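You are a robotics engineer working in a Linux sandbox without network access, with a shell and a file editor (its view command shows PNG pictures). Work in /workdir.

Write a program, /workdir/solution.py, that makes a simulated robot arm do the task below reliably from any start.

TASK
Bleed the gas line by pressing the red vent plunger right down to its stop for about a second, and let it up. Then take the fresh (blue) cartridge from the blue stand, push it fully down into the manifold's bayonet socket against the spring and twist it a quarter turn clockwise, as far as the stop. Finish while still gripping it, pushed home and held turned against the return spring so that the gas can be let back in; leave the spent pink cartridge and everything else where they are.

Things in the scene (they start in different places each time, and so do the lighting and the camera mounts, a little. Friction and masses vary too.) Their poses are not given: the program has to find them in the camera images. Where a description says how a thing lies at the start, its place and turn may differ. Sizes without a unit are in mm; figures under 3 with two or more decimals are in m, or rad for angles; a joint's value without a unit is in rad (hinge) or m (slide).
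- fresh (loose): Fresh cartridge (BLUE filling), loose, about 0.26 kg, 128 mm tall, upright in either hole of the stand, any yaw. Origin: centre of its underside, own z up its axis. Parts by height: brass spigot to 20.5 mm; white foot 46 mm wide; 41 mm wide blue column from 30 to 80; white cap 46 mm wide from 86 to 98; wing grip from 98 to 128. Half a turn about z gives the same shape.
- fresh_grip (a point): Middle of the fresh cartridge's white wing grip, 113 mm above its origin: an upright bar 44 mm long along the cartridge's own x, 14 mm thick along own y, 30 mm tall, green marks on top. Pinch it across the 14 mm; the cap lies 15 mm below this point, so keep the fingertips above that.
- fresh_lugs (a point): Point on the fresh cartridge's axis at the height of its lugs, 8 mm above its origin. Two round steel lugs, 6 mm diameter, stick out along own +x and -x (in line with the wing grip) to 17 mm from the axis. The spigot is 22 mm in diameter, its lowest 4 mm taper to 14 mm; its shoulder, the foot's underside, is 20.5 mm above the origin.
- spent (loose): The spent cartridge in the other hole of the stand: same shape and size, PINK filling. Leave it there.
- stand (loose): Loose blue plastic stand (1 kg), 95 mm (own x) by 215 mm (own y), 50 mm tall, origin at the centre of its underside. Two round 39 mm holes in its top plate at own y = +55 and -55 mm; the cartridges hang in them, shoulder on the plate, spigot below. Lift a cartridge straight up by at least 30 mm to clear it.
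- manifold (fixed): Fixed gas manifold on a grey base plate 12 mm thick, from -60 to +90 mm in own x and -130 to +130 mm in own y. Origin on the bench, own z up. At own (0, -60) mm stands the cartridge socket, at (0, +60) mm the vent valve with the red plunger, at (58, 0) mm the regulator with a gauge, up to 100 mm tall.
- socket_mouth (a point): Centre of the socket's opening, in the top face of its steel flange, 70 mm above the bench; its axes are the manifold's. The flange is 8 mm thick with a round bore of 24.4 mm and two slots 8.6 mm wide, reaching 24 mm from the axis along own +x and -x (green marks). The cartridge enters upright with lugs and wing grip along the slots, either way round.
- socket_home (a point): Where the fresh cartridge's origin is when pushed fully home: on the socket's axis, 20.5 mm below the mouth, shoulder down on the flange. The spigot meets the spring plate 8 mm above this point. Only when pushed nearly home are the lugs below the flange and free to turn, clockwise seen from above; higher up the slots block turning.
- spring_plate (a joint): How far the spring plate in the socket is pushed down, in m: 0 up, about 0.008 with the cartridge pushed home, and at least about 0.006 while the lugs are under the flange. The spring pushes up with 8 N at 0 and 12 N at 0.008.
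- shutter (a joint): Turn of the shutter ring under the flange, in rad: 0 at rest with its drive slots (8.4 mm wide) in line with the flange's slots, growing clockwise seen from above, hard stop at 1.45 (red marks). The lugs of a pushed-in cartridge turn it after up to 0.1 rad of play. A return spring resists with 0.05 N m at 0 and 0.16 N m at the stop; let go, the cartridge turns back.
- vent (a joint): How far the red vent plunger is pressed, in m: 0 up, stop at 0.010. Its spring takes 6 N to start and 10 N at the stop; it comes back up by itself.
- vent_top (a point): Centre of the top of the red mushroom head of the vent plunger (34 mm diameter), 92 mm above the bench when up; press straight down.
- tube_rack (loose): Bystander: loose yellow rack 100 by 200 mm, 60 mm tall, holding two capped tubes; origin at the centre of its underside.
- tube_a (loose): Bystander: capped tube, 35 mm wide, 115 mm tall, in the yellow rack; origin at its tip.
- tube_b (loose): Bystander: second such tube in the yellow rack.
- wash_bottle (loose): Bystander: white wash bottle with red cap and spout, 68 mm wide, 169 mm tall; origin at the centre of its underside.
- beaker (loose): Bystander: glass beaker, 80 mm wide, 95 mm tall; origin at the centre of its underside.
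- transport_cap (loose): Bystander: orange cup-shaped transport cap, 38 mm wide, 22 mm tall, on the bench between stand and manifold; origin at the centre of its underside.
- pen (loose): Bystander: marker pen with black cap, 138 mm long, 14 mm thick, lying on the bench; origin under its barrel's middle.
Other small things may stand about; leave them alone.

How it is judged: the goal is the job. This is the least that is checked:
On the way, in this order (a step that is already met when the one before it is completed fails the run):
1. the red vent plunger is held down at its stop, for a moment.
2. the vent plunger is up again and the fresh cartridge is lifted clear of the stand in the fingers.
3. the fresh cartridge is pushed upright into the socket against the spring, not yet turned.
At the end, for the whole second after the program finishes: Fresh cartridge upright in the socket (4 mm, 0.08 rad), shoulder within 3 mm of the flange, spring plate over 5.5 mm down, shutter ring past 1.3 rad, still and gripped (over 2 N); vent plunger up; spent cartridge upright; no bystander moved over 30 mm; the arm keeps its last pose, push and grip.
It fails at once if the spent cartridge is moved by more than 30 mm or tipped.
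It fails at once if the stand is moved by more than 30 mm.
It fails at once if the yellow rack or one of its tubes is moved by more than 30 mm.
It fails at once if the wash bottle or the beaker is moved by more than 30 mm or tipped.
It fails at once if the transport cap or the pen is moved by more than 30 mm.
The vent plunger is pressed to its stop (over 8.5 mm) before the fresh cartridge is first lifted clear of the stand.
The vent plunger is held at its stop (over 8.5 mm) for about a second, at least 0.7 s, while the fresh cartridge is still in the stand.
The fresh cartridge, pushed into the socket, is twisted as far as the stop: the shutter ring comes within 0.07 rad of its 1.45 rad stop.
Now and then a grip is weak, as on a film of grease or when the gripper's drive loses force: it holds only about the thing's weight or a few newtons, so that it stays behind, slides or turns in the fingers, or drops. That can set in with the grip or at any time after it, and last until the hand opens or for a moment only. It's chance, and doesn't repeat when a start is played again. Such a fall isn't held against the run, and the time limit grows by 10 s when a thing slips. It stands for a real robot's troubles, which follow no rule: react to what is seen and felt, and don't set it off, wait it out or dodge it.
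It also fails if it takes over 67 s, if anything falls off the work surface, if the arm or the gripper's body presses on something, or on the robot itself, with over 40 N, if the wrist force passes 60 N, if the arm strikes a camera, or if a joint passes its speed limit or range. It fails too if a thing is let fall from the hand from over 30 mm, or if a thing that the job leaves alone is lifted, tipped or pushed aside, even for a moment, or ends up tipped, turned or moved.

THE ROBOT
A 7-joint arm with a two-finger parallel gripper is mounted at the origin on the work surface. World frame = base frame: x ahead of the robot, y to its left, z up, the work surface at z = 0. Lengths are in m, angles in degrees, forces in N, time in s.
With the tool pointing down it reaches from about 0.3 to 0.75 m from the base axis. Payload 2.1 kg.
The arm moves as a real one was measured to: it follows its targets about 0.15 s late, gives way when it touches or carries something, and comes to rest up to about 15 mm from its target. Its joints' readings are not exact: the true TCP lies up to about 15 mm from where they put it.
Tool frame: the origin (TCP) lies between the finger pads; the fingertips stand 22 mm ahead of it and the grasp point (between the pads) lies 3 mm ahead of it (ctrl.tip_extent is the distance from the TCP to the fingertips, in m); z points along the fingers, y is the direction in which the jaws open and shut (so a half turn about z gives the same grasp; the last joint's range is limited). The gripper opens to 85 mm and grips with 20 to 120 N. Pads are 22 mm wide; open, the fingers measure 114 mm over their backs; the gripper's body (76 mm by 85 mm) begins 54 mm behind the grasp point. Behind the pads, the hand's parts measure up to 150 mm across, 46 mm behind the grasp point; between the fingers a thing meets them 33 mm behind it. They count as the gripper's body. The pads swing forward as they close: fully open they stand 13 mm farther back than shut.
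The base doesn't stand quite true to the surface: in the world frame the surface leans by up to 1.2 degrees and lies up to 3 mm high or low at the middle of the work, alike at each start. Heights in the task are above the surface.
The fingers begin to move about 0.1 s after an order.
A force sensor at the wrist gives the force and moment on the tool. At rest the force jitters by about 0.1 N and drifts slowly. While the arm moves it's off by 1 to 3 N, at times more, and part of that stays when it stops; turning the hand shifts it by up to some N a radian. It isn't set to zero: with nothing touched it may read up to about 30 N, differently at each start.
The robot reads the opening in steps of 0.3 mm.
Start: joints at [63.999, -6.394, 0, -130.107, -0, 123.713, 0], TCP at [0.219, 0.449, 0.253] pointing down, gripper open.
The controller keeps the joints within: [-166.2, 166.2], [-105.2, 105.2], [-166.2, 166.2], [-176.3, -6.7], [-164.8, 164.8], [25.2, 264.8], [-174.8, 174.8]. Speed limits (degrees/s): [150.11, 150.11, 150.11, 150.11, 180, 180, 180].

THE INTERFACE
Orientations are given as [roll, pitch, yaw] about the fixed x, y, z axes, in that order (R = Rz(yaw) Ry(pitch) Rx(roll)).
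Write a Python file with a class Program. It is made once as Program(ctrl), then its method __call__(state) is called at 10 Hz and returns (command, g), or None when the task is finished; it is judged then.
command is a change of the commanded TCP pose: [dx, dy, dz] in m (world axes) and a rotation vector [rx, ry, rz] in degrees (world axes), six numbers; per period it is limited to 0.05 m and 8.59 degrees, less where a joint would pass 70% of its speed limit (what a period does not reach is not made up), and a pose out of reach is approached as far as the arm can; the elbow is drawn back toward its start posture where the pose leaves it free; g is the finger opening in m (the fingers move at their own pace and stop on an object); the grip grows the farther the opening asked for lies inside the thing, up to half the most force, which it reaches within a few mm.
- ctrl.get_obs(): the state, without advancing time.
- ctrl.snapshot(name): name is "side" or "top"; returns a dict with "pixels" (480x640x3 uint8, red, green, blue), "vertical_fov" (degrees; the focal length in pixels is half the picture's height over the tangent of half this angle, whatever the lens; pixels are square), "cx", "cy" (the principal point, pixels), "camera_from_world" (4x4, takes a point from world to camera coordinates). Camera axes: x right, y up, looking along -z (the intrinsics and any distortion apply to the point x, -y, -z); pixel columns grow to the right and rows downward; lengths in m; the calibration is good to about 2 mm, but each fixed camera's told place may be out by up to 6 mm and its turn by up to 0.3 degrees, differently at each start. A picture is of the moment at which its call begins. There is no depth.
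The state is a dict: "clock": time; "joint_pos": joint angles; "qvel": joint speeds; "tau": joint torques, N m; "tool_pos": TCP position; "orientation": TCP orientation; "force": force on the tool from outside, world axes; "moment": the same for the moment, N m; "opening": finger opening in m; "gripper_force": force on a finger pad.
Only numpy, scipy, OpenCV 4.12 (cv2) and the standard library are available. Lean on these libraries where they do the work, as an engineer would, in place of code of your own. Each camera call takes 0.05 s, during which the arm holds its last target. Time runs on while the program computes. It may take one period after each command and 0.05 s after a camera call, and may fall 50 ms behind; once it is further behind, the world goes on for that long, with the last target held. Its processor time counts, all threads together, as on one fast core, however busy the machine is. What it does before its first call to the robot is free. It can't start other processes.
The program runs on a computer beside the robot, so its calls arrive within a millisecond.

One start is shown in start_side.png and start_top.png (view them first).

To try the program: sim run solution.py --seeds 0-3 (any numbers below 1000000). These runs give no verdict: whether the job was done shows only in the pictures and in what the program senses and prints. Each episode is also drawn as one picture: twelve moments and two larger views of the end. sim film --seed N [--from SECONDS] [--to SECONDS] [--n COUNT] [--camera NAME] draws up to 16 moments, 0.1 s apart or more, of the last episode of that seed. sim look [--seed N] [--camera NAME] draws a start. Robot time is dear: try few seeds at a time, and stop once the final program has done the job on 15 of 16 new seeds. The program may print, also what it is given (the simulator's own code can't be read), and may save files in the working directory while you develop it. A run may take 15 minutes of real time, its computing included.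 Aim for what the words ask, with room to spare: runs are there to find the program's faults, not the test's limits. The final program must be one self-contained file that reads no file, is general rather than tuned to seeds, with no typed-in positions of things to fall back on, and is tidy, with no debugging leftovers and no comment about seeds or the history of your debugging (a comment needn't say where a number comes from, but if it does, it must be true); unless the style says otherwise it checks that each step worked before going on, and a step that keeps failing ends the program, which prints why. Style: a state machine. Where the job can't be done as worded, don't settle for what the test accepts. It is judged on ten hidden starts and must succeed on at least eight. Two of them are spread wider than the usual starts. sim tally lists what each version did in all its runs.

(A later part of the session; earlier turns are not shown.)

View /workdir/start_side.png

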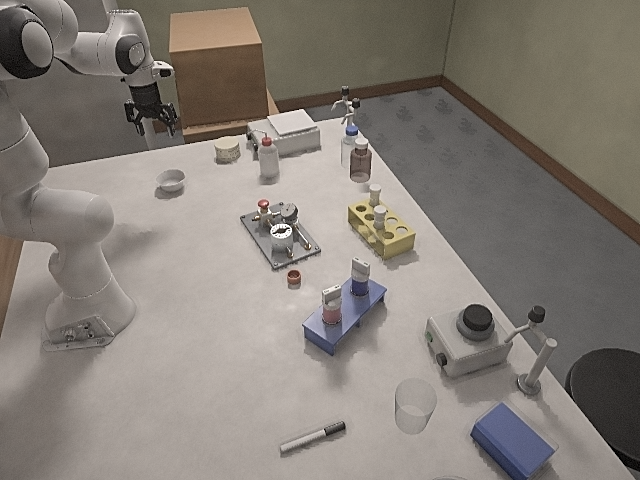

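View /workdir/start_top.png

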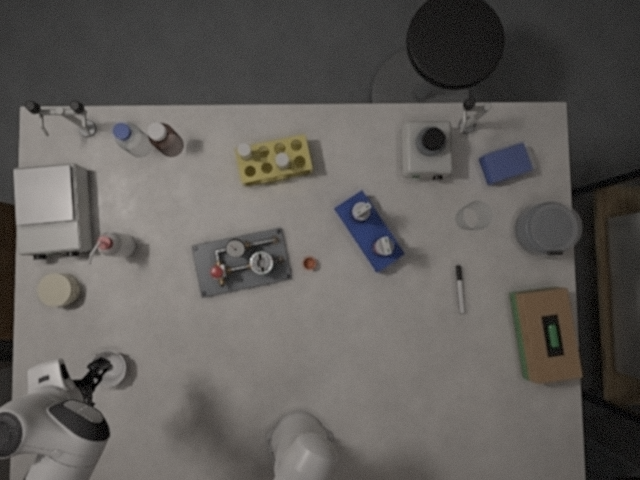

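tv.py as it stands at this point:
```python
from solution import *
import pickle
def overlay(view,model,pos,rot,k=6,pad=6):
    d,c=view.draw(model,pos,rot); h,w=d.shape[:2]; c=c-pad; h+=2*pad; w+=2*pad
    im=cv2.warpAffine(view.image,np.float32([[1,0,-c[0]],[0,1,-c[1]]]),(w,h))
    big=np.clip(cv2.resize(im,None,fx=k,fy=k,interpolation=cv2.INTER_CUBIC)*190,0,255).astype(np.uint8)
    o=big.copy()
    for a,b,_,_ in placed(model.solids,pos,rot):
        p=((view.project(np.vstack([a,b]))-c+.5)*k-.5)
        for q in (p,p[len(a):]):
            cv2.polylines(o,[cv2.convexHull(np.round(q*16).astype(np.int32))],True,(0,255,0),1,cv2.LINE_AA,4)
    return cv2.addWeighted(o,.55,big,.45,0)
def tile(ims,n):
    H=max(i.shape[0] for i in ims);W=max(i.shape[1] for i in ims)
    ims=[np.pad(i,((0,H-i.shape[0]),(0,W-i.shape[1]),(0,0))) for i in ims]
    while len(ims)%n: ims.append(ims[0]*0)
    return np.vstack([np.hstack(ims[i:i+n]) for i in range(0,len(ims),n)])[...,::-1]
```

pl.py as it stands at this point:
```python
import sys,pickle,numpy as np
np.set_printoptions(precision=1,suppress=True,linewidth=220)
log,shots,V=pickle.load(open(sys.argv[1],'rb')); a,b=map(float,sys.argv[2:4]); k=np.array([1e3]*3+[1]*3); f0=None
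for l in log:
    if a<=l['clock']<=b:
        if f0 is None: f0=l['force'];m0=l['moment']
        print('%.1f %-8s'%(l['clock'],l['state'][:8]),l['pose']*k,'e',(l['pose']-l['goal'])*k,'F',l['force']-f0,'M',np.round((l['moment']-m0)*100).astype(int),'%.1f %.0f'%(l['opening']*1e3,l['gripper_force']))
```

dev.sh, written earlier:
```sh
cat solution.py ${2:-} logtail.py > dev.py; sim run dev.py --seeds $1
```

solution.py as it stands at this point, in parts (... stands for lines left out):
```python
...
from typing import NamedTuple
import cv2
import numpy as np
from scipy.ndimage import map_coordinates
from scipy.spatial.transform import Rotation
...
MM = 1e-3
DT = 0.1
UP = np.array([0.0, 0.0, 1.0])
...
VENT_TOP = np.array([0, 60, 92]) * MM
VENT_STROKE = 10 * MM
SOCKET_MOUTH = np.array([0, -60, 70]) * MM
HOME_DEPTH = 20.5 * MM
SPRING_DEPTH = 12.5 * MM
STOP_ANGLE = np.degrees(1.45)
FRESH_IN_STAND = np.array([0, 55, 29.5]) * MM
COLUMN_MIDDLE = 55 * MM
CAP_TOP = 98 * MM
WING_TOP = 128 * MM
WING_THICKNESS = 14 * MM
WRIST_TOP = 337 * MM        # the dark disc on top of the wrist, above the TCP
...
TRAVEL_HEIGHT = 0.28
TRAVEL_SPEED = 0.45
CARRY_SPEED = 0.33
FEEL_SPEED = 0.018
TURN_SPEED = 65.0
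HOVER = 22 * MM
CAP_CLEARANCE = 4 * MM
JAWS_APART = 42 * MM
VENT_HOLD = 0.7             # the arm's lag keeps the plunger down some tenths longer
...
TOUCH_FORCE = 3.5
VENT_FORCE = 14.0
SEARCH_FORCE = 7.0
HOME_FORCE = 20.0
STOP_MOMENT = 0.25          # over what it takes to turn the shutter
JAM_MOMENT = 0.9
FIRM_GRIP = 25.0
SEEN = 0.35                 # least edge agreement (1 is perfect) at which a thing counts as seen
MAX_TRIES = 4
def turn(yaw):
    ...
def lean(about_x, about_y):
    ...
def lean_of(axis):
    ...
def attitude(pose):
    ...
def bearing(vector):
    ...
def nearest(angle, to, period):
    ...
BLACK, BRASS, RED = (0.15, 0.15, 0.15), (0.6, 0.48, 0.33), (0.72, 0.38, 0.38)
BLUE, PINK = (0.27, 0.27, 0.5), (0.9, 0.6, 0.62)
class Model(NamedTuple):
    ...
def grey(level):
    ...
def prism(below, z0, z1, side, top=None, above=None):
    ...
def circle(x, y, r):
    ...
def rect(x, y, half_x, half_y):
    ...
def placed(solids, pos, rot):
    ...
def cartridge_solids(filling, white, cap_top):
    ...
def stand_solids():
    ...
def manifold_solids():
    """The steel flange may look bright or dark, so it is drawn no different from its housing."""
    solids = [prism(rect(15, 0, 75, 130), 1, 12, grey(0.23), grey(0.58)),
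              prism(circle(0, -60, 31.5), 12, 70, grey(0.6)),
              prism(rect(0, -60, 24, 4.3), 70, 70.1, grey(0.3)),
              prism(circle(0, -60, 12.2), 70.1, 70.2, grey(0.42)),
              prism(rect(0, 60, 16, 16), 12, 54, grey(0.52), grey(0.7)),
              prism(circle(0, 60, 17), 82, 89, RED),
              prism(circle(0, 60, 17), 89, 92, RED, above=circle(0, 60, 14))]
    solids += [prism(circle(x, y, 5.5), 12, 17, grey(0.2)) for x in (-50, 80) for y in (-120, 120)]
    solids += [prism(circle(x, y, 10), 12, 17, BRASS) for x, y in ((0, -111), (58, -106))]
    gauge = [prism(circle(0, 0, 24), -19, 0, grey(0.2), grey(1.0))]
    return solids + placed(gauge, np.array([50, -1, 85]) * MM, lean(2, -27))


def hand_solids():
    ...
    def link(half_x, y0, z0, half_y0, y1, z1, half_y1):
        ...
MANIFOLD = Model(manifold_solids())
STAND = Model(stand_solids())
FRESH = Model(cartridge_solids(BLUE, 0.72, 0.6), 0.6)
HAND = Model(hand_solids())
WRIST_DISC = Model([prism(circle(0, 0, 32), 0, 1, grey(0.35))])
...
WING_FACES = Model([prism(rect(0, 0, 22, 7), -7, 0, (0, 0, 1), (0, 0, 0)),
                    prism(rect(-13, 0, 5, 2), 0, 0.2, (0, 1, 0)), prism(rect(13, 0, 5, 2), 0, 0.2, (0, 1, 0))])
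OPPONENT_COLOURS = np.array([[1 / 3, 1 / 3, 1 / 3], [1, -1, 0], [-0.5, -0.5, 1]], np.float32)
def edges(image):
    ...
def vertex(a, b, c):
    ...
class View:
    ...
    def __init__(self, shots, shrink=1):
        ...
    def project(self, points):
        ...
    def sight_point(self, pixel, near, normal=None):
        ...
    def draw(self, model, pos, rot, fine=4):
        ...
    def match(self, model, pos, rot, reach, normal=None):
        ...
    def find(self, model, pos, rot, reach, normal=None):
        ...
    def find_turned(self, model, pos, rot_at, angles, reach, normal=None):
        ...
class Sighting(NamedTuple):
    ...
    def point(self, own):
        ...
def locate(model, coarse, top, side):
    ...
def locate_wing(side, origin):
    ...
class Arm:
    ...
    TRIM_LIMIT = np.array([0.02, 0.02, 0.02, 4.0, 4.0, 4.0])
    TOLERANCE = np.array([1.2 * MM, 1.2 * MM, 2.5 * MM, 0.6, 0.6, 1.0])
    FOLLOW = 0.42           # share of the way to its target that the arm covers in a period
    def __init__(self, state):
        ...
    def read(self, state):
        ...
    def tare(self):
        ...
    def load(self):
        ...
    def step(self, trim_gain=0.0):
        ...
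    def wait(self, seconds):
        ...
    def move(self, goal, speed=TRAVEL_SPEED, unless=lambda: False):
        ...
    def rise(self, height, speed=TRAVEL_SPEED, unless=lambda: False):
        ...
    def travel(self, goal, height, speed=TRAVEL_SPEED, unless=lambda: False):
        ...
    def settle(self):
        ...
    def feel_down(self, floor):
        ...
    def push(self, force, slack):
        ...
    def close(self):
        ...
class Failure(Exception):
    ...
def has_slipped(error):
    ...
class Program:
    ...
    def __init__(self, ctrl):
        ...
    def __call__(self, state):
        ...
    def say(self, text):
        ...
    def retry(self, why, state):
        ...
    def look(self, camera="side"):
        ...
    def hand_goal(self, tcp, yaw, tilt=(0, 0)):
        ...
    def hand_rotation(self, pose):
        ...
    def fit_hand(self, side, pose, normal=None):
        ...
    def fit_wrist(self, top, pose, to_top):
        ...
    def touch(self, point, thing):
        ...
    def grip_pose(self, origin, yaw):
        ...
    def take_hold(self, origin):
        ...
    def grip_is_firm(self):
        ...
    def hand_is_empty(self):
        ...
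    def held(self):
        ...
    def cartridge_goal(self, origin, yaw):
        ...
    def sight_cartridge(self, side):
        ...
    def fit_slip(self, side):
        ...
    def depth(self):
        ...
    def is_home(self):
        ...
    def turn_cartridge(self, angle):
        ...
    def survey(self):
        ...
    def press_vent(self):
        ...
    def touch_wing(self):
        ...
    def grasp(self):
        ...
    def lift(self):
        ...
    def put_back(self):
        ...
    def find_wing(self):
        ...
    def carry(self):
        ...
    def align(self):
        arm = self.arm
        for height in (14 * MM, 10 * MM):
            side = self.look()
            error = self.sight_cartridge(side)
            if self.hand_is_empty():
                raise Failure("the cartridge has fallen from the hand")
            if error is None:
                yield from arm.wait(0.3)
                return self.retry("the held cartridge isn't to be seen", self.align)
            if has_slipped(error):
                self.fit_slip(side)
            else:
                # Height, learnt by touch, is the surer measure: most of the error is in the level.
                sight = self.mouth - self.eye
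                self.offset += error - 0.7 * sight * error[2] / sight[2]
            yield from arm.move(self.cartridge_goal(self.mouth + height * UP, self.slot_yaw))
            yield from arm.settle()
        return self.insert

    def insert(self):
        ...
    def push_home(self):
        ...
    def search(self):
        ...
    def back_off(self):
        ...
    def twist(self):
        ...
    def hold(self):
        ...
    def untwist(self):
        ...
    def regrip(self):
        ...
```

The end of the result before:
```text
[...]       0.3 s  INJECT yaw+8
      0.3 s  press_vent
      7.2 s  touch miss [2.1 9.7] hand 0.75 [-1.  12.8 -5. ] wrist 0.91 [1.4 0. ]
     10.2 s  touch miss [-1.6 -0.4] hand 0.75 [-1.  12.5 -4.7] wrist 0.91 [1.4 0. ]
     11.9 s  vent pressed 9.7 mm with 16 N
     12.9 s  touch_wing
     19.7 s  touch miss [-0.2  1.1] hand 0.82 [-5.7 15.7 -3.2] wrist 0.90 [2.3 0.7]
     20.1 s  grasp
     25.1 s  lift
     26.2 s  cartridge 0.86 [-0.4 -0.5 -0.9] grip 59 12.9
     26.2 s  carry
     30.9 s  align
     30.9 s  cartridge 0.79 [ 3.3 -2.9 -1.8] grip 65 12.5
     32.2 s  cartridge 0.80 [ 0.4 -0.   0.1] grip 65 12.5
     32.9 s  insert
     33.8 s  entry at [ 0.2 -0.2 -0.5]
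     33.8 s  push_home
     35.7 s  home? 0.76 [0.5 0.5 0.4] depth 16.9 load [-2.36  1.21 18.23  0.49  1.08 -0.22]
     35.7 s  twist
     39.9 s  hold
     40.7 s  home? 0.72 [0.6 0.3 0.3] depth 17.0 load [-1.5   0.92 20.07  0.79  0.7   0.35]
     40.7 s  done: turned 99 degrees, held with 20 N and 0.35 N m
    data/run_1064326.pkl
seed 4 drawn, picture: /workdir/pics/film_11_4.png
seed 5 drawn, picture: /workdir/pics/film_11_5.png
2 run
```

```bash
cd /workdir; python3 - <<'E'
from tv import *
np.set_printoptions(precision=2,suppress=True)
log,shots,V=pickle.load(open('data/run_5795457.pkl','rb'))
S=[s for s in shots if s['cam']=='side']
side=View(S[:2]); m=Sighting(*V['manifold']); mouth=m.point(SOCKET_MOUTH)
g=lambda s,sl:cv2.cvtColor(s['pixels'],cv2.COLOR_RGB2GRAY)[sl].astype(np.float32)
for s in S[1:]:
    print(s['state'],[np.array(cv2.phaseCorrelate(g(S[0],sl),g(s,sl))[0]) for sl in (np.s_[300:460,430:590],np.s_[200:300,350:450])], np.abs(s['camera_from_world']-S[0]['camera_from_world']).max())
ims=[overlay(side,MANIFOLD,m.pos,turn(m.yaw),12,2)]
for s in S[-2:]:
    v=View([s]); 
    ims.append(overlay(v,Model(MANIFOLD.solids+placed(FRESH.solids,SOCKET_MOUTH-HOME_DEPTH*UP,turn(0))),m.pos,turn(m.yaw),12,2))
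    print(v.find(Model(MANIFOLD.solids[:1]+MANIFOLD.solids[7:]),m.pos,turn(m.yaw),3,UP)[1]-m.pos)
cv2.imwrite('pics/o.png',tile(ims,3))
E
```

View /workdir/pics/o.png

```text
survey [array([0.01, 0.02]), array([0.01, 0.01])] 0.0
press_vent [array([0.  , 0.01]), array([-0.02,  0.02])] 0.0
press_vent [array([ 0.01, -0.02]), array([-0.02, -0.  ])] 0.0
touch_wing [array([-0.03,  0.02]), array([-0.  ,  0.17])] 0.0
touch_wing [array([-0.  ,  0.02]), array([0.38, 0.15])] 0.0
lift [array([-0.02, -0.01]), array([-0.17, -0.06])] 0.0
align [array([0.02, 0.02]), array([-0.02,  0.01])] 0.0
align [array([ 0.  , -0.01]), array([-0.01,  0.01])] 0.0
push_home [array([-0.,  0.]), array([0.02, 0.  ])] 0.0
hold [array([0.03, 0.01]), array([-0.01,  0.03])] 0.0
[-0.  0.  0.]
[ 0.  0. -0.]
```

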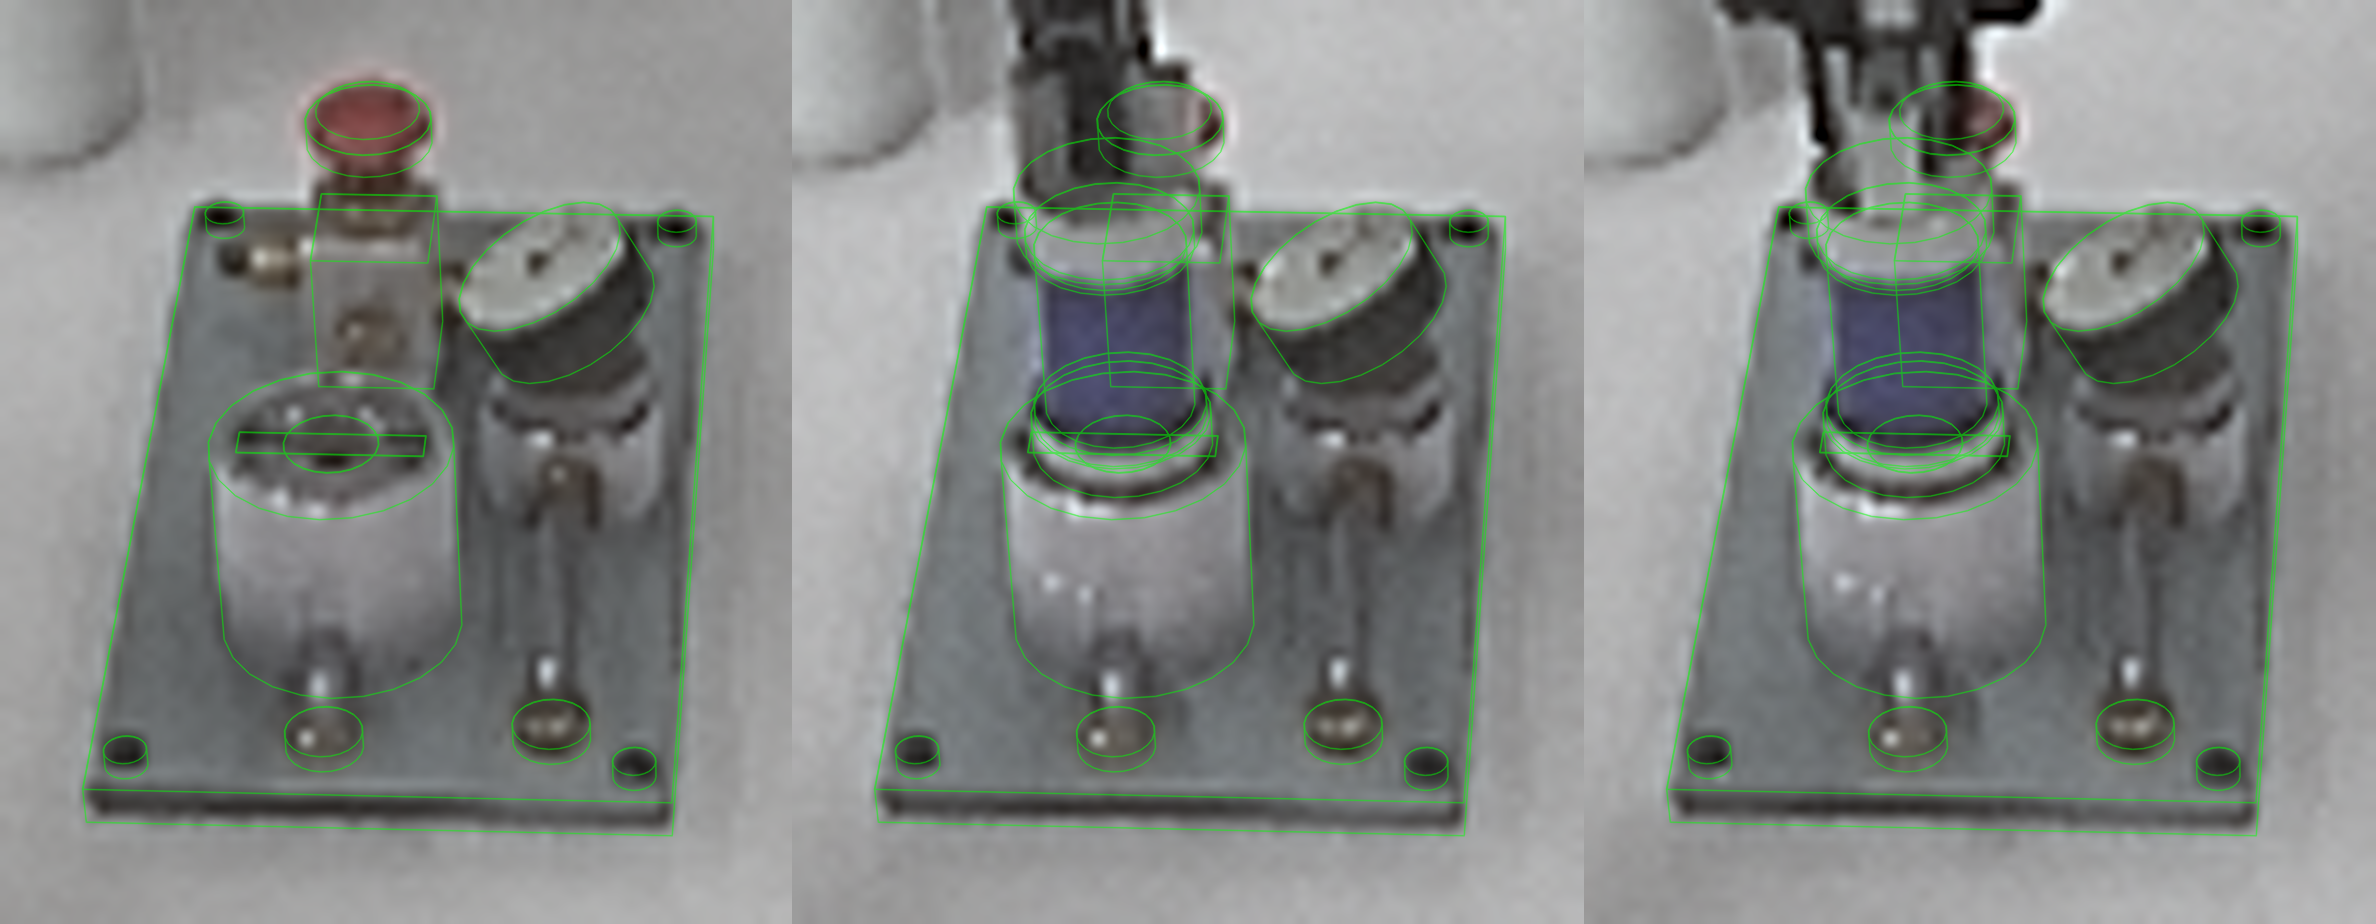

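```bash
cd /workdir; cat > ent.py <<'E'
import sys,pickle,numpy as np
np.set_printoptions(precision=1,suppress=True,linewidth=220)
for f in sys.argv[1:]:
    log,shots,V=pickle.load(open(f,'rb'))
    I=[i for i,l in enumerate(log) if l['state']=='insert']
    if not I: continue
    i0=I[0]; e=log[I[-1]+1] ; f0=log[I[-1]]['force']; m0=log[I[-1]]['moment']
    out=[]
    for l in log[I[-1]+1:]:
        if l['state']!='push_home': break
        d=(l['pose']-e['pose'])*1e3; F=l['force']-f0; M=l['moment']-m0
        if F[2]>5 and -d[2]>5: break
        out.append((d,F,M))
    d,F,M=out[-1]
    print(f,V['mouth'].round(3)*1e3,'moved',d[:3],'F',F,'F from M',np.array([-M[1],M[0]])/.29,'maxFz',max(o[1][2] for o in out).round(1))
E
python3 ent.py data/run_{692061,192994,2304707,5795457,1064326}.pkl;  python3 pl.py data/run_5795457.pkl 34.8 36.4; python3 pl.py data/run_1064326.pkl 26.2 31 | cut -c1-15,100-
```

```text
data/run_692061.pkl [ 584. -362.   65.] moved [  1.4   1.2 -11.8] F [0.2 0.9 3.7] F from M [-0.2  1.4] maxFz 3.7
data/run_192994.pkl [577. 181.  72.] moved [  0.7   1.9 -10.2] F [-1.4  0.3  3.8] F from M [-1.4  0.4] maxFz 3.8
data/run_2304707.pkl [ 452. -263.   72.] moved [-1.5 -0.3 -7.8] F [-0.5 -0.5 -1.5] F from M [-0.4 -0.7] maxFz 1.2
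data/run_5795457.pkl [523. 253.  71.] moved [  0.5  -0.5 -10.6] F [ 0.3 -0.2  0.2] F from M [ 0.4 -0.6] maxFz 0.7
data/run_1064326.pkl [ 432. -185.   71.] moved [ 0.8 -0.6 -7.9] F [-0.3  0.2  4.4] F from M [-0.3 -0.1] maxFz 4.5
34.9 insert   [530.8 241.7 206.9  -2.9  -0.8 -17.5] e [-1.2 -0.6  7.3 -0.1  0.1 -0.4] F [0. 0. 0.] M [0 0 0] 12.9 59
35.0 insert   [531.6 242.  204.8  -2.8  -0.9 -17.4] e [-0.5 -0.3  7.  -0.   0.  -0.3] F [-0.   0.   0.5] M [1 0 1] 12.9 59
35.0 insert   [532.2 242.3 202.9  -2.8  -0.9 -17.2] e [ 0.1  0.   6.9  0.   0.  -0.1] F [ 0.  -0.1  0.4] M [1 1 0] 12.9 59
35.1 push_hom [532.6 242.6 201.1  -2.8  -0.9 -17.1] e [ 0.6  0.3  6.9  0.   0.  -0. ] F [-0.4  0.1  0.6] M [0 1 0] 12.9 59
35.2 push_hom [532.9 242.7 199.3  -2.8  -0.9 -17.1] e [0.8 0.4 6.9 0.  0.  0. ] F [ 0.2 -0.1  0.6] M [1 0 0] 12.9 59
35.4 push_hom [532.9 242.8 197.6  -2.8  -0.9 -17. ] e [0.9 0.5 7.  0.  0.  0.1] F [ 0.1 -0.9  1.1] M [-32 -15   1] 12.9 60
35.5 push_hom [533.4 242.2 196.6  -2.8  -0.9 -17. ] e [ 1.3 -0.1  7.7  0.  -0.   0.1] F [-0.1 -0.3  0.9] M [-5 -4  1] 12.9 59
35.5 push_hom [533.2 242.1 194.6  -2.8  -0.9 -17. ] e [ 1.1 -0.2  7.6  0.  -0.   0.1] F [ 0.  -0.6  0.7] M [-23 -13   1] 12.9 59
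35.6 push_hom [533.2 242.1 192.4  -2.8  -0.9 -17. ] e [ 1.1 -0.2  7.2  0.  -0.   0.1] F [ 0.1 -0.5  0.8] M [-15  -8   2] 12.9 59
35.8 push_hom [533.2 242.1 190.4  -2.8  -0.9 -17. ] e [ 1.1 -0.2  7.   0.  -0.   0.1] F [ 0.3 -0.3  0.7] M [-18 -11   0] 12.9 59
35.9 push_hom [533.3 242.1 188.7  -2.8  -0.9 -17. ] e [ 1.2 -0.2  7.1  0.  -0.   0.1] F [-0.6 -1.1  6.5] M [-33  12   0] 12.9 61
36.0 push_hom [533.6 242.3 188.7  -2.8  -1.  -17. ] e [ 1.5  0.   8.9  0.  -0.1  0.1] F [-0.3 -0.7  4.1] M [-22  13   0] 12.9 60
36.0 push_hom [533.6 242.3 188.7  -2.8  -1.  -17. ] e [ 1.5  0.  10.6  0.  -0.1  0.1] F [-0.7 -0.6  5.5] M [-28  21   1] 12.9 60
36.1 push_hom [533.6 242.4 188.6  -2.8  -1.  -17. ] e [ 1.5  0.  12.4  0.  -0.1  0.1] F [-0.9 -0.6  7.3] M [-35  34  -1] 12.9 60
36.2 push_hom [533.6 242.4 188.5  -2.8  -1.  -17. ] e [ 1.5  0.1 14.1 -0.  -0.1  0.1] F [-0.9 -0.8  8.4] M [-36  40  -1] 12.9 61
36.4 push_hom [533.5 242.3 187.9  -2.8  -1.1 -17. ] e [ 1.4  0.  15.3  0.  -0.2  0.1] F [-0.9 -0.6  9. ] M [-35  37  -1] 12.9 61
26.2 carry    [M [0 0 0] 12.9 59
26.4 carry    [0.1 0.2] M [0 0 1] 12.9 59
26.5 carry    [  0.1 -1. ] M [1 3 0] 12.9 59
26.6 carry    [  0.6 -1.5] M [-1  2  0] 12.9 59
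26.7 carry    [  0.6 -0.5] M [ 0  0 -1] 12.9 59
26.8 carry    [ -0.1 -0.6] M [ 1 -1 -1] 12.9 59
26.9 carry    [  0.3  1. ] M [ 0  2 -1] 12.5 65
27.0 carry    [ -0.1  0.7] M [0 1 0] 12.5 65
27.1 carry    [ -0.8  1.2] M [-1  2  0] 12.5 65
27.2 carry    [ 1.8] M [-1  3 -1] 12.5 65
27.3 carry    [ 1.1] M [1 2 0] 12.5 65
27.4 carry    [-0.2] M [ 5 -1  1] 12.5 65
27.5 carry    [3] M [7 2 1] 12.5 65
27.6 carry    [6] M [12 -8  1] 12.5 65
27.7 carry    [7] M [ 8 -9  1] 12.5 65
27.8 carry    [ 0.3] M [ 14 -10   1] 12.5 65
27.9 carry    [-0.4] M [ 15 -11   3] 12.5 65
28.0 carry    [5] M [14 -9  5] 12.5 65
28.1 carry    [ 1.9] M [ 13 -11   7] 12.5 65
28.2 carry    [ 0.9] M [ 12 -12   8] 12.5 65
28.3 carry    [-0. ] M [ 12 -12   9] 12.5 65
28.4 carry    [-0.1] M [ 11 -13  10] 12.5 65
28.5 carry    [-0.7] M [ 10 -14  10] 12.5 65
28.6 carry    [ 0. ] M [  7 -14  10] 12.5 65
28.7 carry    [-0.4] M [  5 -13  10] 12.5 65
28.8 carry    [ 1.1] M [  5 -14   9] 12.5 65
28.9 carry    [2] M [  3 -12   8] 12.5 65
29.0 carry    [-0.5] M [  0 -15   7] 12.5 65
29.1 carry    [-2.3] M [ -1 -13   5] 12.5 65
29.2 carry    [ 0. ] M [ -4 -13   4] 12.5 65
29.3 carry    [  1.  -0.6] M [ -4 -13   3] 12.5 65
29.4 carry    [ -0.3 -0.1] M [ -6 -13  -1] 12.5 65
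29.5 carry    [0.3 0.8] M [ -7 -10  -1] 12.5 65
29.6 carry    [ -0.4  0.4] M [ -7 -12  -4] 12.5 65
29.7 carry    [  0.6 -0.2] M [ -7 -11  -5] 12.5 65
29.8 carry    [  0.4 -0.4] M [ -8 -10  -6] 12.5 65
29.9 carry    [ 0.1] M [-10 -11  -6] 12.5 65
30.0 carry    [ -0.1  0.6] M [-10 -11  -8] 12.5 65
30.1 carry    [0.3 1.5] M [ -5 -13  -7] 12.5 65
30.2 carry    [0.  1.5] M [ -3 -16  -6] 12.5 65
30.3 carry    [0.5 2.1] M [  2 -11  -7] 12.5 65
30.4 carry    [0.5 1.3] M [  0 -11  -5] 12.5 65
30.5 carry    [0.4 0.1] M [ -1 -12  -6] 12.5 65
30.6 carry    [0.9 0.1] M [  1 -13  -7] 12.5 65
30.7 carry    [  1.  -0.6] M [  2 -14  -7] 12.5 65
30.8 carry    [  0.5 -0.1] M [  1 -16  -7] 12.5 65
30.9 align    [5] M [  2 -15  -6] 12.5 65
```

```bash
cd /workdir; python3 - <<'E'
s=open('solution.py').read()
def rep(a,b):
    global s
    assert s.count(a)==1,(s.count(a),a); s=s.replace(a,b)
rep('''    return solids + placed(gauge, np.array([50, -1, 85]) * MM, lean(2, -27))
''','''    solids += placed(gauge, np.array([50, -1, 85]) * MM, lean(2, -27))
    # Drawn this much low, the fit agrees with where inserted cartridges are seen to sit.
    return placed(solids, -2 * MM * UP, turn(0))
''')
rep("error - 0.7 * sight","error - 0.5 * sight")
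rep("most of the error is in the level.","take more of the error as level.")
open('solution.py','w').write(s)
E
cat > inj2.py <<'E'

_P0=Program
class Program(_P0):
    fakes=None
    def survey(self):
        r=yield from super().survey()
        if self.mouth[1]>0: self.mouth=self.mouth+[0,0.010,0]; self.say('INJECT y+10, weak in twist'); self.fakes={'twist'}
        else: self.say('INJECT weak in lift, yaw -12'); self.fakes={'lift'}; self.slot_yaw-=12
        return r
    def grip_is_firm(self):
        n=self.state.__name__
        if n=='twist' and n in self.fakes and self.slot_yaw-self.arm.pose[5]>60: self.fakes=set(); return False
        if n=='lift' and n in self.fakes and self.arm.pose[2]>self.grasp_pose[2]+.02: return False
        if n=='grasp' and self.setbacks: self.fakes=set()
        return super().grip_is_firm()
E
sh dev.sh 6-7 inj2.py
```

```text
seed 6: ran (63.42 s, 0.72 s of it while the program computed)
  peaks (forces smoothed over 0.04 s; joint_speed as a share of its limit): {'wrist_N': 17.64, 'joint_speed': 0.34}
  printed:
      0.3 s  manifold 0.81 [0.413 0.097 0.076] -4.9 stand 0.69 [ 0.601 -0.196  0.162] 172
      0.3 s  INJECT y+10, weak in twist
      0.3 s  press_vent
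      6.7 s  touch miss [0.4 6.5] hand 0.84 [-1.7  8.1 -1.2] wrist 0.97 [0.6 0.6]
      9.6 s  touch miss [-0.5 -2.1] hand 0.84 [-1.9  6.5 -0.4] wrist 0.97 [0.4 0.7]
     11.2 s  vent pressed 9.3 mm with 16 N
     12.2 s  touch_wing
     18.9 s  touch miss [2.1 5.1] hand 0.73 [ 3.1 12.9 -2. ] wrist 0.94 [ 1.3 -0.2]
     19.3 s  grasp
     25.0 s  lift
     26.1 s  cartridge 0.70 [ 1.1 -0.7 -0.1] grip 59 12.9
     26.1 s  carry
     29.8 s  align
     29.8 s  cartridge 0.95 [1.  1.1 1.5] grip 59 12.9
     31.0 s  cartridge 0.93 [ 0.7 -0.3 -0.3] grip 59 12.9
     31.7 s  insert
     32.6 s  entry at [1.  0.1 1.4]
     32.6 s  push_home
     33.0 s  the cartridge is caught on the flange
     33.0 s  search
     37.5 s  back_off
     37.5 s  blocked 0.96 [ 0.4  3.7 -3.2] at [ 7.4  0.3 -2. ]
     38.6 s  align
     38.6 s  cartridge 0.97 [-0.1  0.1  0.1] grip 59 12.9
     40.0 s  cartridge 0.91 [-0.3  0.  -0. ] grip 59 12.9
     41.3 s  insert
     42.2 s  entry at [ 0.9  0.8 -0.2]
     42.2 s  push_home
     42.8 s  the cartridge is caught on the flange
     42.8 s  search
     47.3 s  back_off
     47.3 s  blocked 0.95 [ 0.5 -0.2  0. ] at [ 7.   1.1 -2. ]
     48.4 s  align
     48.4 s  cartridge 0.95 [-0.1  0.1  0.1] grip 59 12.9
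     49.7 s  cartridge 0.85 [-0.2  0.1  0.1] grip 59 12.9
     51.1 s  insert
     52.0 s  entry at [ 0.9 -0.4 -0.1]
     52.0 s  push_home
     52.6 s  the cartridge is caught on the flange
     52.6 s  search
     57.1 s  back_off
     57.1 s  blocked 0.93 [-0.3 -8.   6.2] at [ -0.2 -13.9  -2. ]
     58.3 s  align
     58.3 s  cartridge 0.92 [-0.6 -0.  -0.1] grip 59 12.9
     59.7 s  cartridge 0.88 [-0.1  0.2  0.3] grip 59 12.9
     61.0 s  insert
     61.7 s  entry at [1.8 0.7 4.7]
     61.7 s  push_home
     62.1 s  giving up: the cartridge is caught on the flange
    data/run_2482411.pkl
seed 7: ran (60.26 s, 0.76 s of it while the program computed)
  peaks (forces smoothed over 0.04 s; joint_speed as a share of its limit): {'wrist_N': 19.98, 'joint_speed': 0.34}
  printed:
      0.3 s  manifold 0.76 [ 0.433 -0.339  0.073] -10.7 stand 0.70 [0.493 0.107 0.161] 56
      0.3 s  INJECT weak in lift, yaw -12
      0.3 s  press_vent
      7.9 s  touch miss [2.  6.5] hand 0.76 [-1.5 10.9 -3.7] wrist 0.86 [ 0.8 -0.5]
     10.8 s  touch miss [-3.4  1.5] hand 0.76 [-1.5 10.9 -3.7] wrist 0.86 [ 0.8 -0.5]
     12.6 s  vent pressed 10.1 mm with 18 N
     13.6 s  touch_wing
     20.0 s  touch miss [-1.  -0.2] hand 0.80 [-7.5 11.8 -2.6] wrist 0.89 [1.5 0.4]
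     20.4 s  grasp
     24.1 s  lift
     25.1 s  cartridge 0.71 [-1.3  0.6  0.3] grip 59 12.9
     25.1 s  the cartridge slipped as it was lifted
     25.1 s  put_back
     27.4 s  find_wing
     28.9 s  in stand 0.47 [-0.5  1.9 -0. ]
     28.9 s  grasp
     32.7 s  lift
     33.8 s  cartridge 0.69 [-1.8  0.5  0.2] grip 59 12.9
     33.8 s  carry
     37.8 s  align
     37.8 s  cartridge 0.73 [ 3.8 -0.2  0.5] grip 59 12.9
     39.5 s  cartridge 0.70 [-0.9  0.3  0.1] grip 59 12.9
     40.6 s  insert
     41.3 s  entry at [-0.  -0.7 -1.7]
     41.3 s  push_home
     42.1 s  the cartridge is caught on the flange
     42.1 s  search
     46.6 s  back_off
     46.6 s  blocked 0.72 [-0.1 -1.8  2.3] at [ 1.8 -3.6 -2. ]
     47.7 s  align
     47.7 s  cartridge 0.66 [-0.3 -0.1 -0.2] grip 59 12.9
     49.0 s  cartridge 0.75 [0.4 0.4 0.3] grip 59 12.9
     50.4 s  insert
     51.2 s  entry at [ 1.  -0.5 -0.9]
     51.2 s  push_home
     51.8 s  the cartridge is caught on the flange
     51.8 s  search
     53.9 s  push_home
     55.3 s  home? 0.71 [0.4 1.6 1.1] depth 17.2 load [-1.71  1.32 18.54  0.57  0.84  0.06]
     55.3 s  twist
     58.1 s  hold
     58.9 s  home? 0.67 [-0.9  1.3  0.6] depth 17.1 load [-3.41  3.74 19.63  1.38  1.06  0.72]
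     58.9 s  done: turned 86 degrees, held with 20 N and 0.72 N m
    data/run_1365689.pkl
seed 6 drawn, picture: /workdir/pics/film_13_6.png
seed 7 drawn, picture: /workdir/pics/film_13_7.png
2 run
```

```bash
cd /workdir; python3 pl.py data/run_2482411.pkl 32.2 37.5; python3 pl.py data/run_1365689.pkl 41.2 46.6 | awk 'NR%2'
```

```text
32.3 insert   [413.5  98.6 206.   -0.4  -0.8  -4.9] e [-1.3 -0.4  7.9 -0.  -0.1 -0. ] F [0. 0. 0.] M [0 0 0] 12.9 59
32.4 insert   [413.8  98.8 204.3  -0.4  -0.8  -4.9] e [-1.  -0.3  8.1 -0.  -0.1 -0. ] F [-0.1 -0.   0.6] M [ 1  0 -1] 12.9 59
32.5 insert   [414.3  98.9 202.5  -0.4  -0.8  -4.9] e [-0.5 -0.1  8.1  0.  -0.1 -0. ] F [0.1 0.5 0.3] M [ 1 -1 -1] 12.9 59
32.6 push_hom [415.2  99.  202.1  -0.4  -0.9  -4.9] e [ 0.4 -0.   9.4  0.  -0.3 -0. ] F [-0.4  0.1  3.3] M [-7 15 -1] 12.9 59
32.7 push_hom [415.4  99.  202.   -0.4  -1.   -4.9] e [ 0.6 -0.  11.2  0.1 -0.3 -0. ] F [-0.6 -0.   5.2] M [-7 32  1] 12.9 59
32.8 push_hom [415.6  99.1 202.   -0.4  -1.   -4.9] e [ 0.8  0.  12.9  0.1 -0.3 -0. ] F [-0.9  0.   6.6] M [-5 40  0] 12.9 60
32.9 push_hom [416.   99.1 201.9  -0.4  -1.1  -4.9] e [ 1.2  0.1 14.7  0.1 -0.4 -0. ] F [-1.   0.3  8.4] M [-5 48  0] 12.9 60
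33.0 search   [416.4  99.2 201.9  -0.3  -1.2  -5. ] e [ 1.4 -1.4 13.7  0.1 -0.5 -2.9] F [-1.3 -0.  10.2] M [-7 58  0] 12.9 60
33.1 search   [416.7  99.3 201.9  -0.3  -1.2  -4.9] e [ 1.6 -2.9 12.5  0.1 -0.6 -5.2] F [-1.4 -0.4 11.4] M [-4 64  0] 12.9 60
33.2 search   [416.9  99.9 201.9  -0.5  -1.3  -4.6] e [ 1.7 -3.7 11.5 -0.1 -0.7 -6.3] F [-1.3 -0.9 10.5] M [-23  46   0] 12.9 60
33.3 search   [417.1 101.4 202.   -0.7  -1.5  -3.2] e [ 1.7 -3.6 10.9 -0.3 -0.8 -5.3] F [-0.3 -0.6  9.4] M [-37  20   1] 12.9 60
33.4 search   [417.3 102.7 202.   -0.7  -1.6  -1.7] e [ 1.8 -3.5 10.5 -0.3 -0.9 -2.8] F [-0.2 -1.2  8.3] M [-38  10   0] 12.9 60
33.5 search   [417.4 103.7 202.   -0.7  -1.7  -0.7] e [ 1.7 -3.5 10.2 -0.3 -1.   0.1] F [ 0.1 -1.1  7.8] M [-41   3   1] 12.9 60
33.6 search   [417.3 104.7 202.   -0.7  -1.7  -0.5] e [ 1.6 -3.5  9.9 -0.3 -1.   2.9] F [ 0.1 -0.7  7.5] M [-39   0   1] 12.9 60
33.7 search   [417.3 105.  202.   -0.7  -1.7  -0.5] e [ 1.6 -3.8  9.7 -0.3 -1.1  5.8] F [-0.  -0.9  7.5] M [-36   3   0] 12.9 60
33.8 search   [417.3 105.  202.1  -0.7  -1.7  -1.8] e [ 1.5 -4.3  9.6 -0.3 -1.1  7.2] F [ 0.3 -0.4  7.1] M [-34   5   1] 12.9 60
33.9 search   [417.3 105.1 202.1  -0.7  -1.8  -4.1] e [ 1.5 -4.6  9.3 -0.3 -1.1  6.9] F [ 0.7 -1.1  7.4] M [-37   4   1] 12.9 60
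34.0 search   [417.3 105.3 202.1  -0.7  -1.8  -6.6] e [ 1.4 -4.5  9.2 -0.3 -1.1  5.3] F [ 0.4 -1.   7.1] M [-39   1   0] 12.9 60
34.1 search   [417.2 105.6 202.1  -0.7  -1.8  -8.9] e [ 1.4 -4.1  9.1 -0.3 -1.1  2.7] F [ 0.5 -1.   7. ] M [-40  -2  -1] 12.9 60
34.2 search   [417.2 106.  202.1  -0.7  -1.8 -10.5] e [ 1.4 -3.5  9.1 -0.3 -1.1 -0.3] F [ 0.2 -1.2  6.5] M [-37  -4   1] 12.9 60
34.3 search   [417.2 106.1 202.1  -0.7  -1.8 -11.1] e [ 1.4 -3.1  9.2 -0.3 -1.1 -3.3] F [ 0.5 -1.   6.4] M [-31  -2  -1] 12.9 60
34.4 search   [417.1 106.2 202.1  -0.7  -1.8 -11.1] e [ 1.4 -2.3  9.2 -0.3 -1.1 -6.1] F [ 0.7 -1.3  6.4] M [-39  -6   0] 12.9 60
34.5 search   [417.  107.1 202.1  -0.7  -1.8 -10.6] e [ 1.3 -0.7  9.3 -0.3 -1.1 -8.5] F [ 0.6 -0.6  6.3] M [-33  -8   0] 12.9 60
34.6 search   [416.8 107.9 202.1  -0.8  -1.8  -8.8] e [ 1.3  1.1  9.3 -0.3 -1.1 -9.1] F [ 0.3 -0.2  6.3] M [-22  -8   0] 12.9 60
34.7 search   [416.8 108.  202.1  -0.7  -1.8  -6.4] e [ 1.4  2.4  9.5 -0.3 -1.1 -8.1] F [0.5 0.8 5.7] M [ 5 -4 -1] 12.9 60
34.8 search   [416.9 107.7 202.1  -0.6  -1.8  -3.9] e [ 1.6  3.4  9.7 -0.2 -1.1 -6. ] F [0.1 0.5 5.7] M [28  2  0] 12.9 60
34.9 search   [417.  107.4 202.1  -0.5  -1.8  -2. ] e [ 1.8  4.5  9.8 -0.1 -1.1 -3.1] F [0.1 1.6 6.1] M [40  6  1] 12.9 60
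35.0 search   [417.1 106.8 202.   -0.4  -1.7  -0.9] e [ 2.1  5.4  9.9 -0.  -1.  -0.1] F [-0.1  1.3  6.2] M [41  9  0] 12.9 60
35.1 search   [417.4 105.8 202.   -0.4  -1.7  -0.8] e [ 2.5  6.   9.9  0.  -1.   2.7] F [-0.   1.2  6.6] M [38  9  0] 12.9 60
35.2 search   [417.7 104.6 202.   -0.4  -1.7  -0.9] e [ 3.   6.4  9.9  0.1 -1.   5.4] F [-0.1  1.7  6.3] M [39 10  0] 12.9 60
35.3 search   [418.1 103.2 202.   -0.3  -1.7  -2. ] e [ 3.5  6.5 10.   0.1 -1.   7.1] F [-0.2  0.8  6. ] M [33  9  0] 12.9 60
35.4 search   [418.3 102.2 202.   -0.3  -1.7  -4. ] e [ 3.9  7.1 10.1  0.1 -1.   6.9] F [-0.   0.9  6.2] M [31 10 -1] 12.9 60
35.5 search   [418.5 101.2 202.   -0.3  -1.7  -6.5] e [ 4.2  7.5 10.   0.1 -1.   5.4] F [-0.2  1.2  6.7] M [35 10  0] 12.9 60
35.6 search   [418.8  99.7 201.9  -0.3  -1.7  -8.8] e [ 4.7  7.3 10.   0.1 -1.   2.8] F [0.4 0.9 6.5] M [39  9 -1] 12.9 60
35.7 search   [419.1  98.2 201.9  -0.3  -1.7 -10.4] e [ 5.1  6.9  9.9  0.1 -1.  -0.2] F [-0.1  0.9  6.8] M [40  8  1] 12.9 60
35.8 search   [419.4  97.  201.8  -0.3  -1.7 -11. ] e [ 5.4  6.6  9.7  0.1 -1.  -3.2] F [0.  1.1 7.2] M [43  7  0] 12.9 60
35.9 search   [419.5  96.4 201.8  -0.3  -1.6 -11.1] e [ 5.6  6.8  9.4  0.1 -1.  -6.1] F [-0.   1.2  7.4] M [44  6  0] 12.9 60
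36.0 search   [419.5  96.  201.8  -0.3  -1.6 -10.6] e [ 5.7  7.1  9.2  0.1 -1.  -8.5] F [-0.1  1.6  7.3] M [51  5  0] 12.9 60
36.1 search   [419.8  95.  201.8  -0.3  -1.6  -8.8] e [ 6.   6.5  9.   0.1 -1.  -9.1] F [-0.7  1.8  7.5] M [48  5 -1] 12.9 60
36.2 search   [420.1  93.3 201.8  -0.3  -1.6  -6.4] e [ 6.4  5.   8.6  0.1 -1.  -8.2] F [-0.1  1.3  7.7] M [46  5  1] 12.9 60
36.3 search   [420.4  91.8 201.7  -0.3  -1.6  -4. ] e [ 6.7  3.5  8.4  0.1 -0.9 -6. ] F [0.2 0.8 7.2] M [43  5  1] 12.9 60
36.4 search   [420.5  91.3 201.7  -0.3  -1.6  -2. ] e [ 6.8  2.9  8.4  0.1 -0.9 -3.2] F [0.3 1.  6.7] M [36  0  1] 12.9 60
36.5 search   [420.5  91.2 201.7  -0.3  -1.6  -0.9] e [ 6.7  2.5  8.3  0.1 -1.  -0.1] F [-0.1  1.3  6.8] M [30 -2  0] 12.9 60
36.6 search   [420.5  91.3 201.7  -0.4  -1.6  -0.7] e [ 6.7  2.   8.3  0.1 -1.   2.8] F [0.1 1.2 6.7] M [30 -4  1] 12.9 60
36.7 search   [420.5  91.3 201.7  -0.4  -1.6  -0.7] e [ 6.6  1.3  8.2  0.1 -1.   5.6] F [0. 1. 7.] M [32 -4  2] 12.9 60
36.8 search   [420.5  91.3 201.7  -0.4  -1.6  -1.9] e [ 6.5  0.5  8.   0.1 -1.   7.2] F [-0.   1.1  7.1] M [28  4  1] 12.9 60
36.9 search   [420.5  91.3 201.7  -0.4  -1.6  -4. ] e [ 6.4 -0.6  7.9  0.1 -1.   6.9] F [-0.3  1.   7. ] M [27 15  1] 12.9 60
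37.0 search   [420.5  91.4 201.7  -0.4  -1.6  -6.5] e [ 6.3 -1.6  7.7  0.1 -1.   5.3] F [-0.8  0.5  7.5] M [ 5 19  1] 12.9 60
37.1 search   [420.3  92.  201.7  -0.4  -1.6  -8.8] e [ 6.  -2.4  7.   0.  -1.   2.8] F [-0.8 -1.4  9.3] M [-45  17  -2] 12.9 60
37.2 search   [420.2  92.6 201.7  -0.4  -1.7 -10.4] e [ 5.7 -3.3  6.5  0.  -1.  -0.3] F [-0.2 -1.3  8.7] M [-49   1  -2] 12.9 60
37.3 search   [420.   93.4 201.8  -0.4  -1.7 -11. ] e [ 5.4 -4.1  6.2 -0.  -1.  -3.3] F [ 0.1 -1.4  7.6] M [-44 -10  -2] 12.9 60
37.4 search   [419.8  94.3 201.8  -0.5  -1.7 -10.9] e [ 5.  -4.7  6.1 -0.  -1.  -6. ] F [ 0.7 -1.4  7. ] M [-35 -12  -1] 12.9 60
37.5 back_off [419.5  95.7 201.8  -0.5  -1.7 -10.5] e [ 4.8 -3.4  4.1 -0.1 -1.  -5.6] F [ 0.4 -1.3  7.4] M [-34 -13  -1] 12.9 60
41.2 insert   [ 432.3 -350.9  200.    -0.8    0.7  -22.6] e [ 0.3 -0.6  2.7 -0.1  0.2  0.1] F [0. 0. 0.] M [0 0 0] 12.9 59
41.4 push_hom [ 432.2 -350.7  196.6   -0.8    0.7  -22.6] e [ 0.2 -0.4  2.9 -0.1  0.1  0. ] F [-0.3  0.1 -0.4] M [0 0 1] 12.9 59
41.6 push_hom [ 432.4 -350.9  195.4   -0.9    0.5  -22.6] e [ 0.3 -0.6  5.3 -0.1  0.   0. ] F [-0.9  0.4  3. ] M [10 15  5] 12.9 60
41.8 push_hom [ 432.6 -350.9  195.    -0.9    0.4  -22.6] e [ 0.6 -0.6  8.5 -0.2 -0.1  0. ] F [-0.7  0.7  6.3] M [25 29  7] 12.9 60
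42.0 push_hom [ 432.9 -350.9  194.7   -1.     0.4  -22.6] e [ 0.9 -0.6 11.8 -0.2 -0.2  0. ] F [-1.5  1.   9. ] M [38 41 12] 12.9 61
42.2 search   [ 433.2 -350.8  194.4   -1.     0.3  -22.6] e [ 0.4 -3.5  8.6 -0.2 -0.3 -5.1] F [-2.   1.2 12.6] M [53 58 16] 12.9 61
42.4 search   [ 434.  -349.9  193.8   -1.4    0.5  -20.8] e [ 0.4 -5.3  6.2 -0.6 -0.1 -5.1] F [-2.1 -0.2 10.1] M [-18  69  17] 12.9 61
42.6 search   [ 434.2 -349.2  193.2   -1.6    0.6  -18.2] e [ 0.1 -6.9  5.2 -0.8  0.   0.4] F [-1.1 -1.5  6.3] M [-62  52  19] 12.9 60
42.8 search   [ 434.3 -348.8  192.7   -1.7    0.6  -17.9] e [-0.2 -8.1  4.6 -0.9  0.1  6.2] F [-1.7 -1.9  6.4] M [-75  60  29] 12.9 60
43.0 search   [ 434.5 -348.6  192.7   -1.7    0.6  -20.6] e [-0.2 -8.8  3.7 -0.9  0.1  8.1] F [-2.9 -1.9  9. ] M [-73 104  89] 12.9 62
43.2 search   [ 434.9 -348.5  194.7   -1.9    0.5  -25.8] e [ 0.2 -8.8  3.3 -1.1 -0.   3.5] F [-3.8 -0.7 11. ] M [-27 155  10] 12.9 61
43.4 search   [ 435.  -348.2  195.6   -1.9    0.4  -28.7] e [ 0.4 -7.8  2.4 -1.2 -0.1 -3.2] F [-3.8 -1.1  9.3] M [-31 146   1] 12.9 61
43.6 search   [ 435.1 -348.   195.7   -2.     0.5  -28.3] e [ 0.9 -6.2  1.5 -1.2 -0.  -8.5] F [-4.  -1.3  7.6] M [-42 150  -2] 12.9 61
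43.8 search   [ 434.8 -348.1  195.5   -2.     0.5  -24.1] e [ 1.1 -4.2  1.9 -1.3  0.  -8.1] F [-1.7 -0.9  4.2] M [-46  82   2] 12.9 60
44.0 search   [ 434.  -348.2  194.8   -2.     0.6  -19.6] e [ 1.  -1.6  3.7 -1.2  0.1 -3. ] F [-0.6 -1.   0.7] M [-44   9   3] 12.9 60
44.2 search   [ 433.2 -348.9  193.9   -1.9    0.7  -18.2] e [ 1.   0.6  4.4 -1.1  0.1  3. ] F [0.4 0.2 3.7] M [  3 -15  10] 12.9 60
44.4 search   [ 432.8 -349.4  193.8   -1.9    0.7  -19.2] e [ 1.4  3.1  4.8 -1.1  0.1  7.6] F [1.  2.2 6.1] M [ 83 -40  23] 12.9 60
44.6 search   [ 433.3 -350.1  194.8   -1.9    0.5  -23.6] e [ 2.6  5.1  3.2 -1.1 -0.   6.1] F [ 0.2  4.9 11.7] M [161  -9  11] 12.9 61
44.8 search   [ 432.8 -351.2  195.5   -1.8    0.3  -27.7] e [ 2.7  5.7  1.6 -1.  -0.2  0.2] F [-1.3  6.4 10.6] M [227  33   8] 12.9 61
45.0 search   [ 432.4 -351.7  195.6   -1.7    0.2  -28.4] e [ 2.7  5.9  0.  -0.9 -0.3 -5.8] F [-0.9  6.6  9. ] M [250  19   7] 12.9 61
45.2 search   [ 432.2 -352.   195.6   -1.7    0.2  -26.2] e [ 2.8  5.5 -1.  -0.9 -0.3 -8.8] F [-1.1  7.3  8. ] M [269  37   1] 12.9 61
45.4 search   [ 432.  -352.2  195.6   -1.7    0.2  -21.4] e [ 2.7  4.1 -1.  -0.9 -0.3 -5.7] F [-1.3  7.   4.7] M [257  33   2] 12.9 61
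45.6 search   [ 432.  -352.2  195.5   -1.6    0.2  -18.3] e [ 2.5  3.   0.6 -0.9 -0.3  0.3] F [-0.6  5.6  3.1] M [219  27   2] 12.9 60
45.8 search   [ 431.8 -351.9  195.3   -1.6    0.2  -18.2] e [ 2.1  1.4  1.8 -0.8 -0.3  6. ] F [-0.   5.4  3.5] M [199   0   4] 12.9 60
46.0 search   [ 432.1 -351.5  195.2   -1.6    0.2  -21.5] e [ 1.9 -0.7  1.8 -0.8 -0.3  7.2] F [-0.2  5.7  7.8] M [183  -7   8] 12.9 61
46.2 search   [ 432.6 -351.1  195.4   -1.6    0.2  -26.3] e [ 1.7 -2.9  0.6 -0.8 -0.3  3. ] F [-1.4  4.   8.2] M [144  34   7] 12.9 61
46.4 search   [ 432.8 -350.8  195.6   -1.6    0.2  -28.6] e [ 1.2 -5.6  0.1 -0.8 -0.3 -3.1] F [-2.3  2.5  7.5] M [101  77   5] 12.9 61
```

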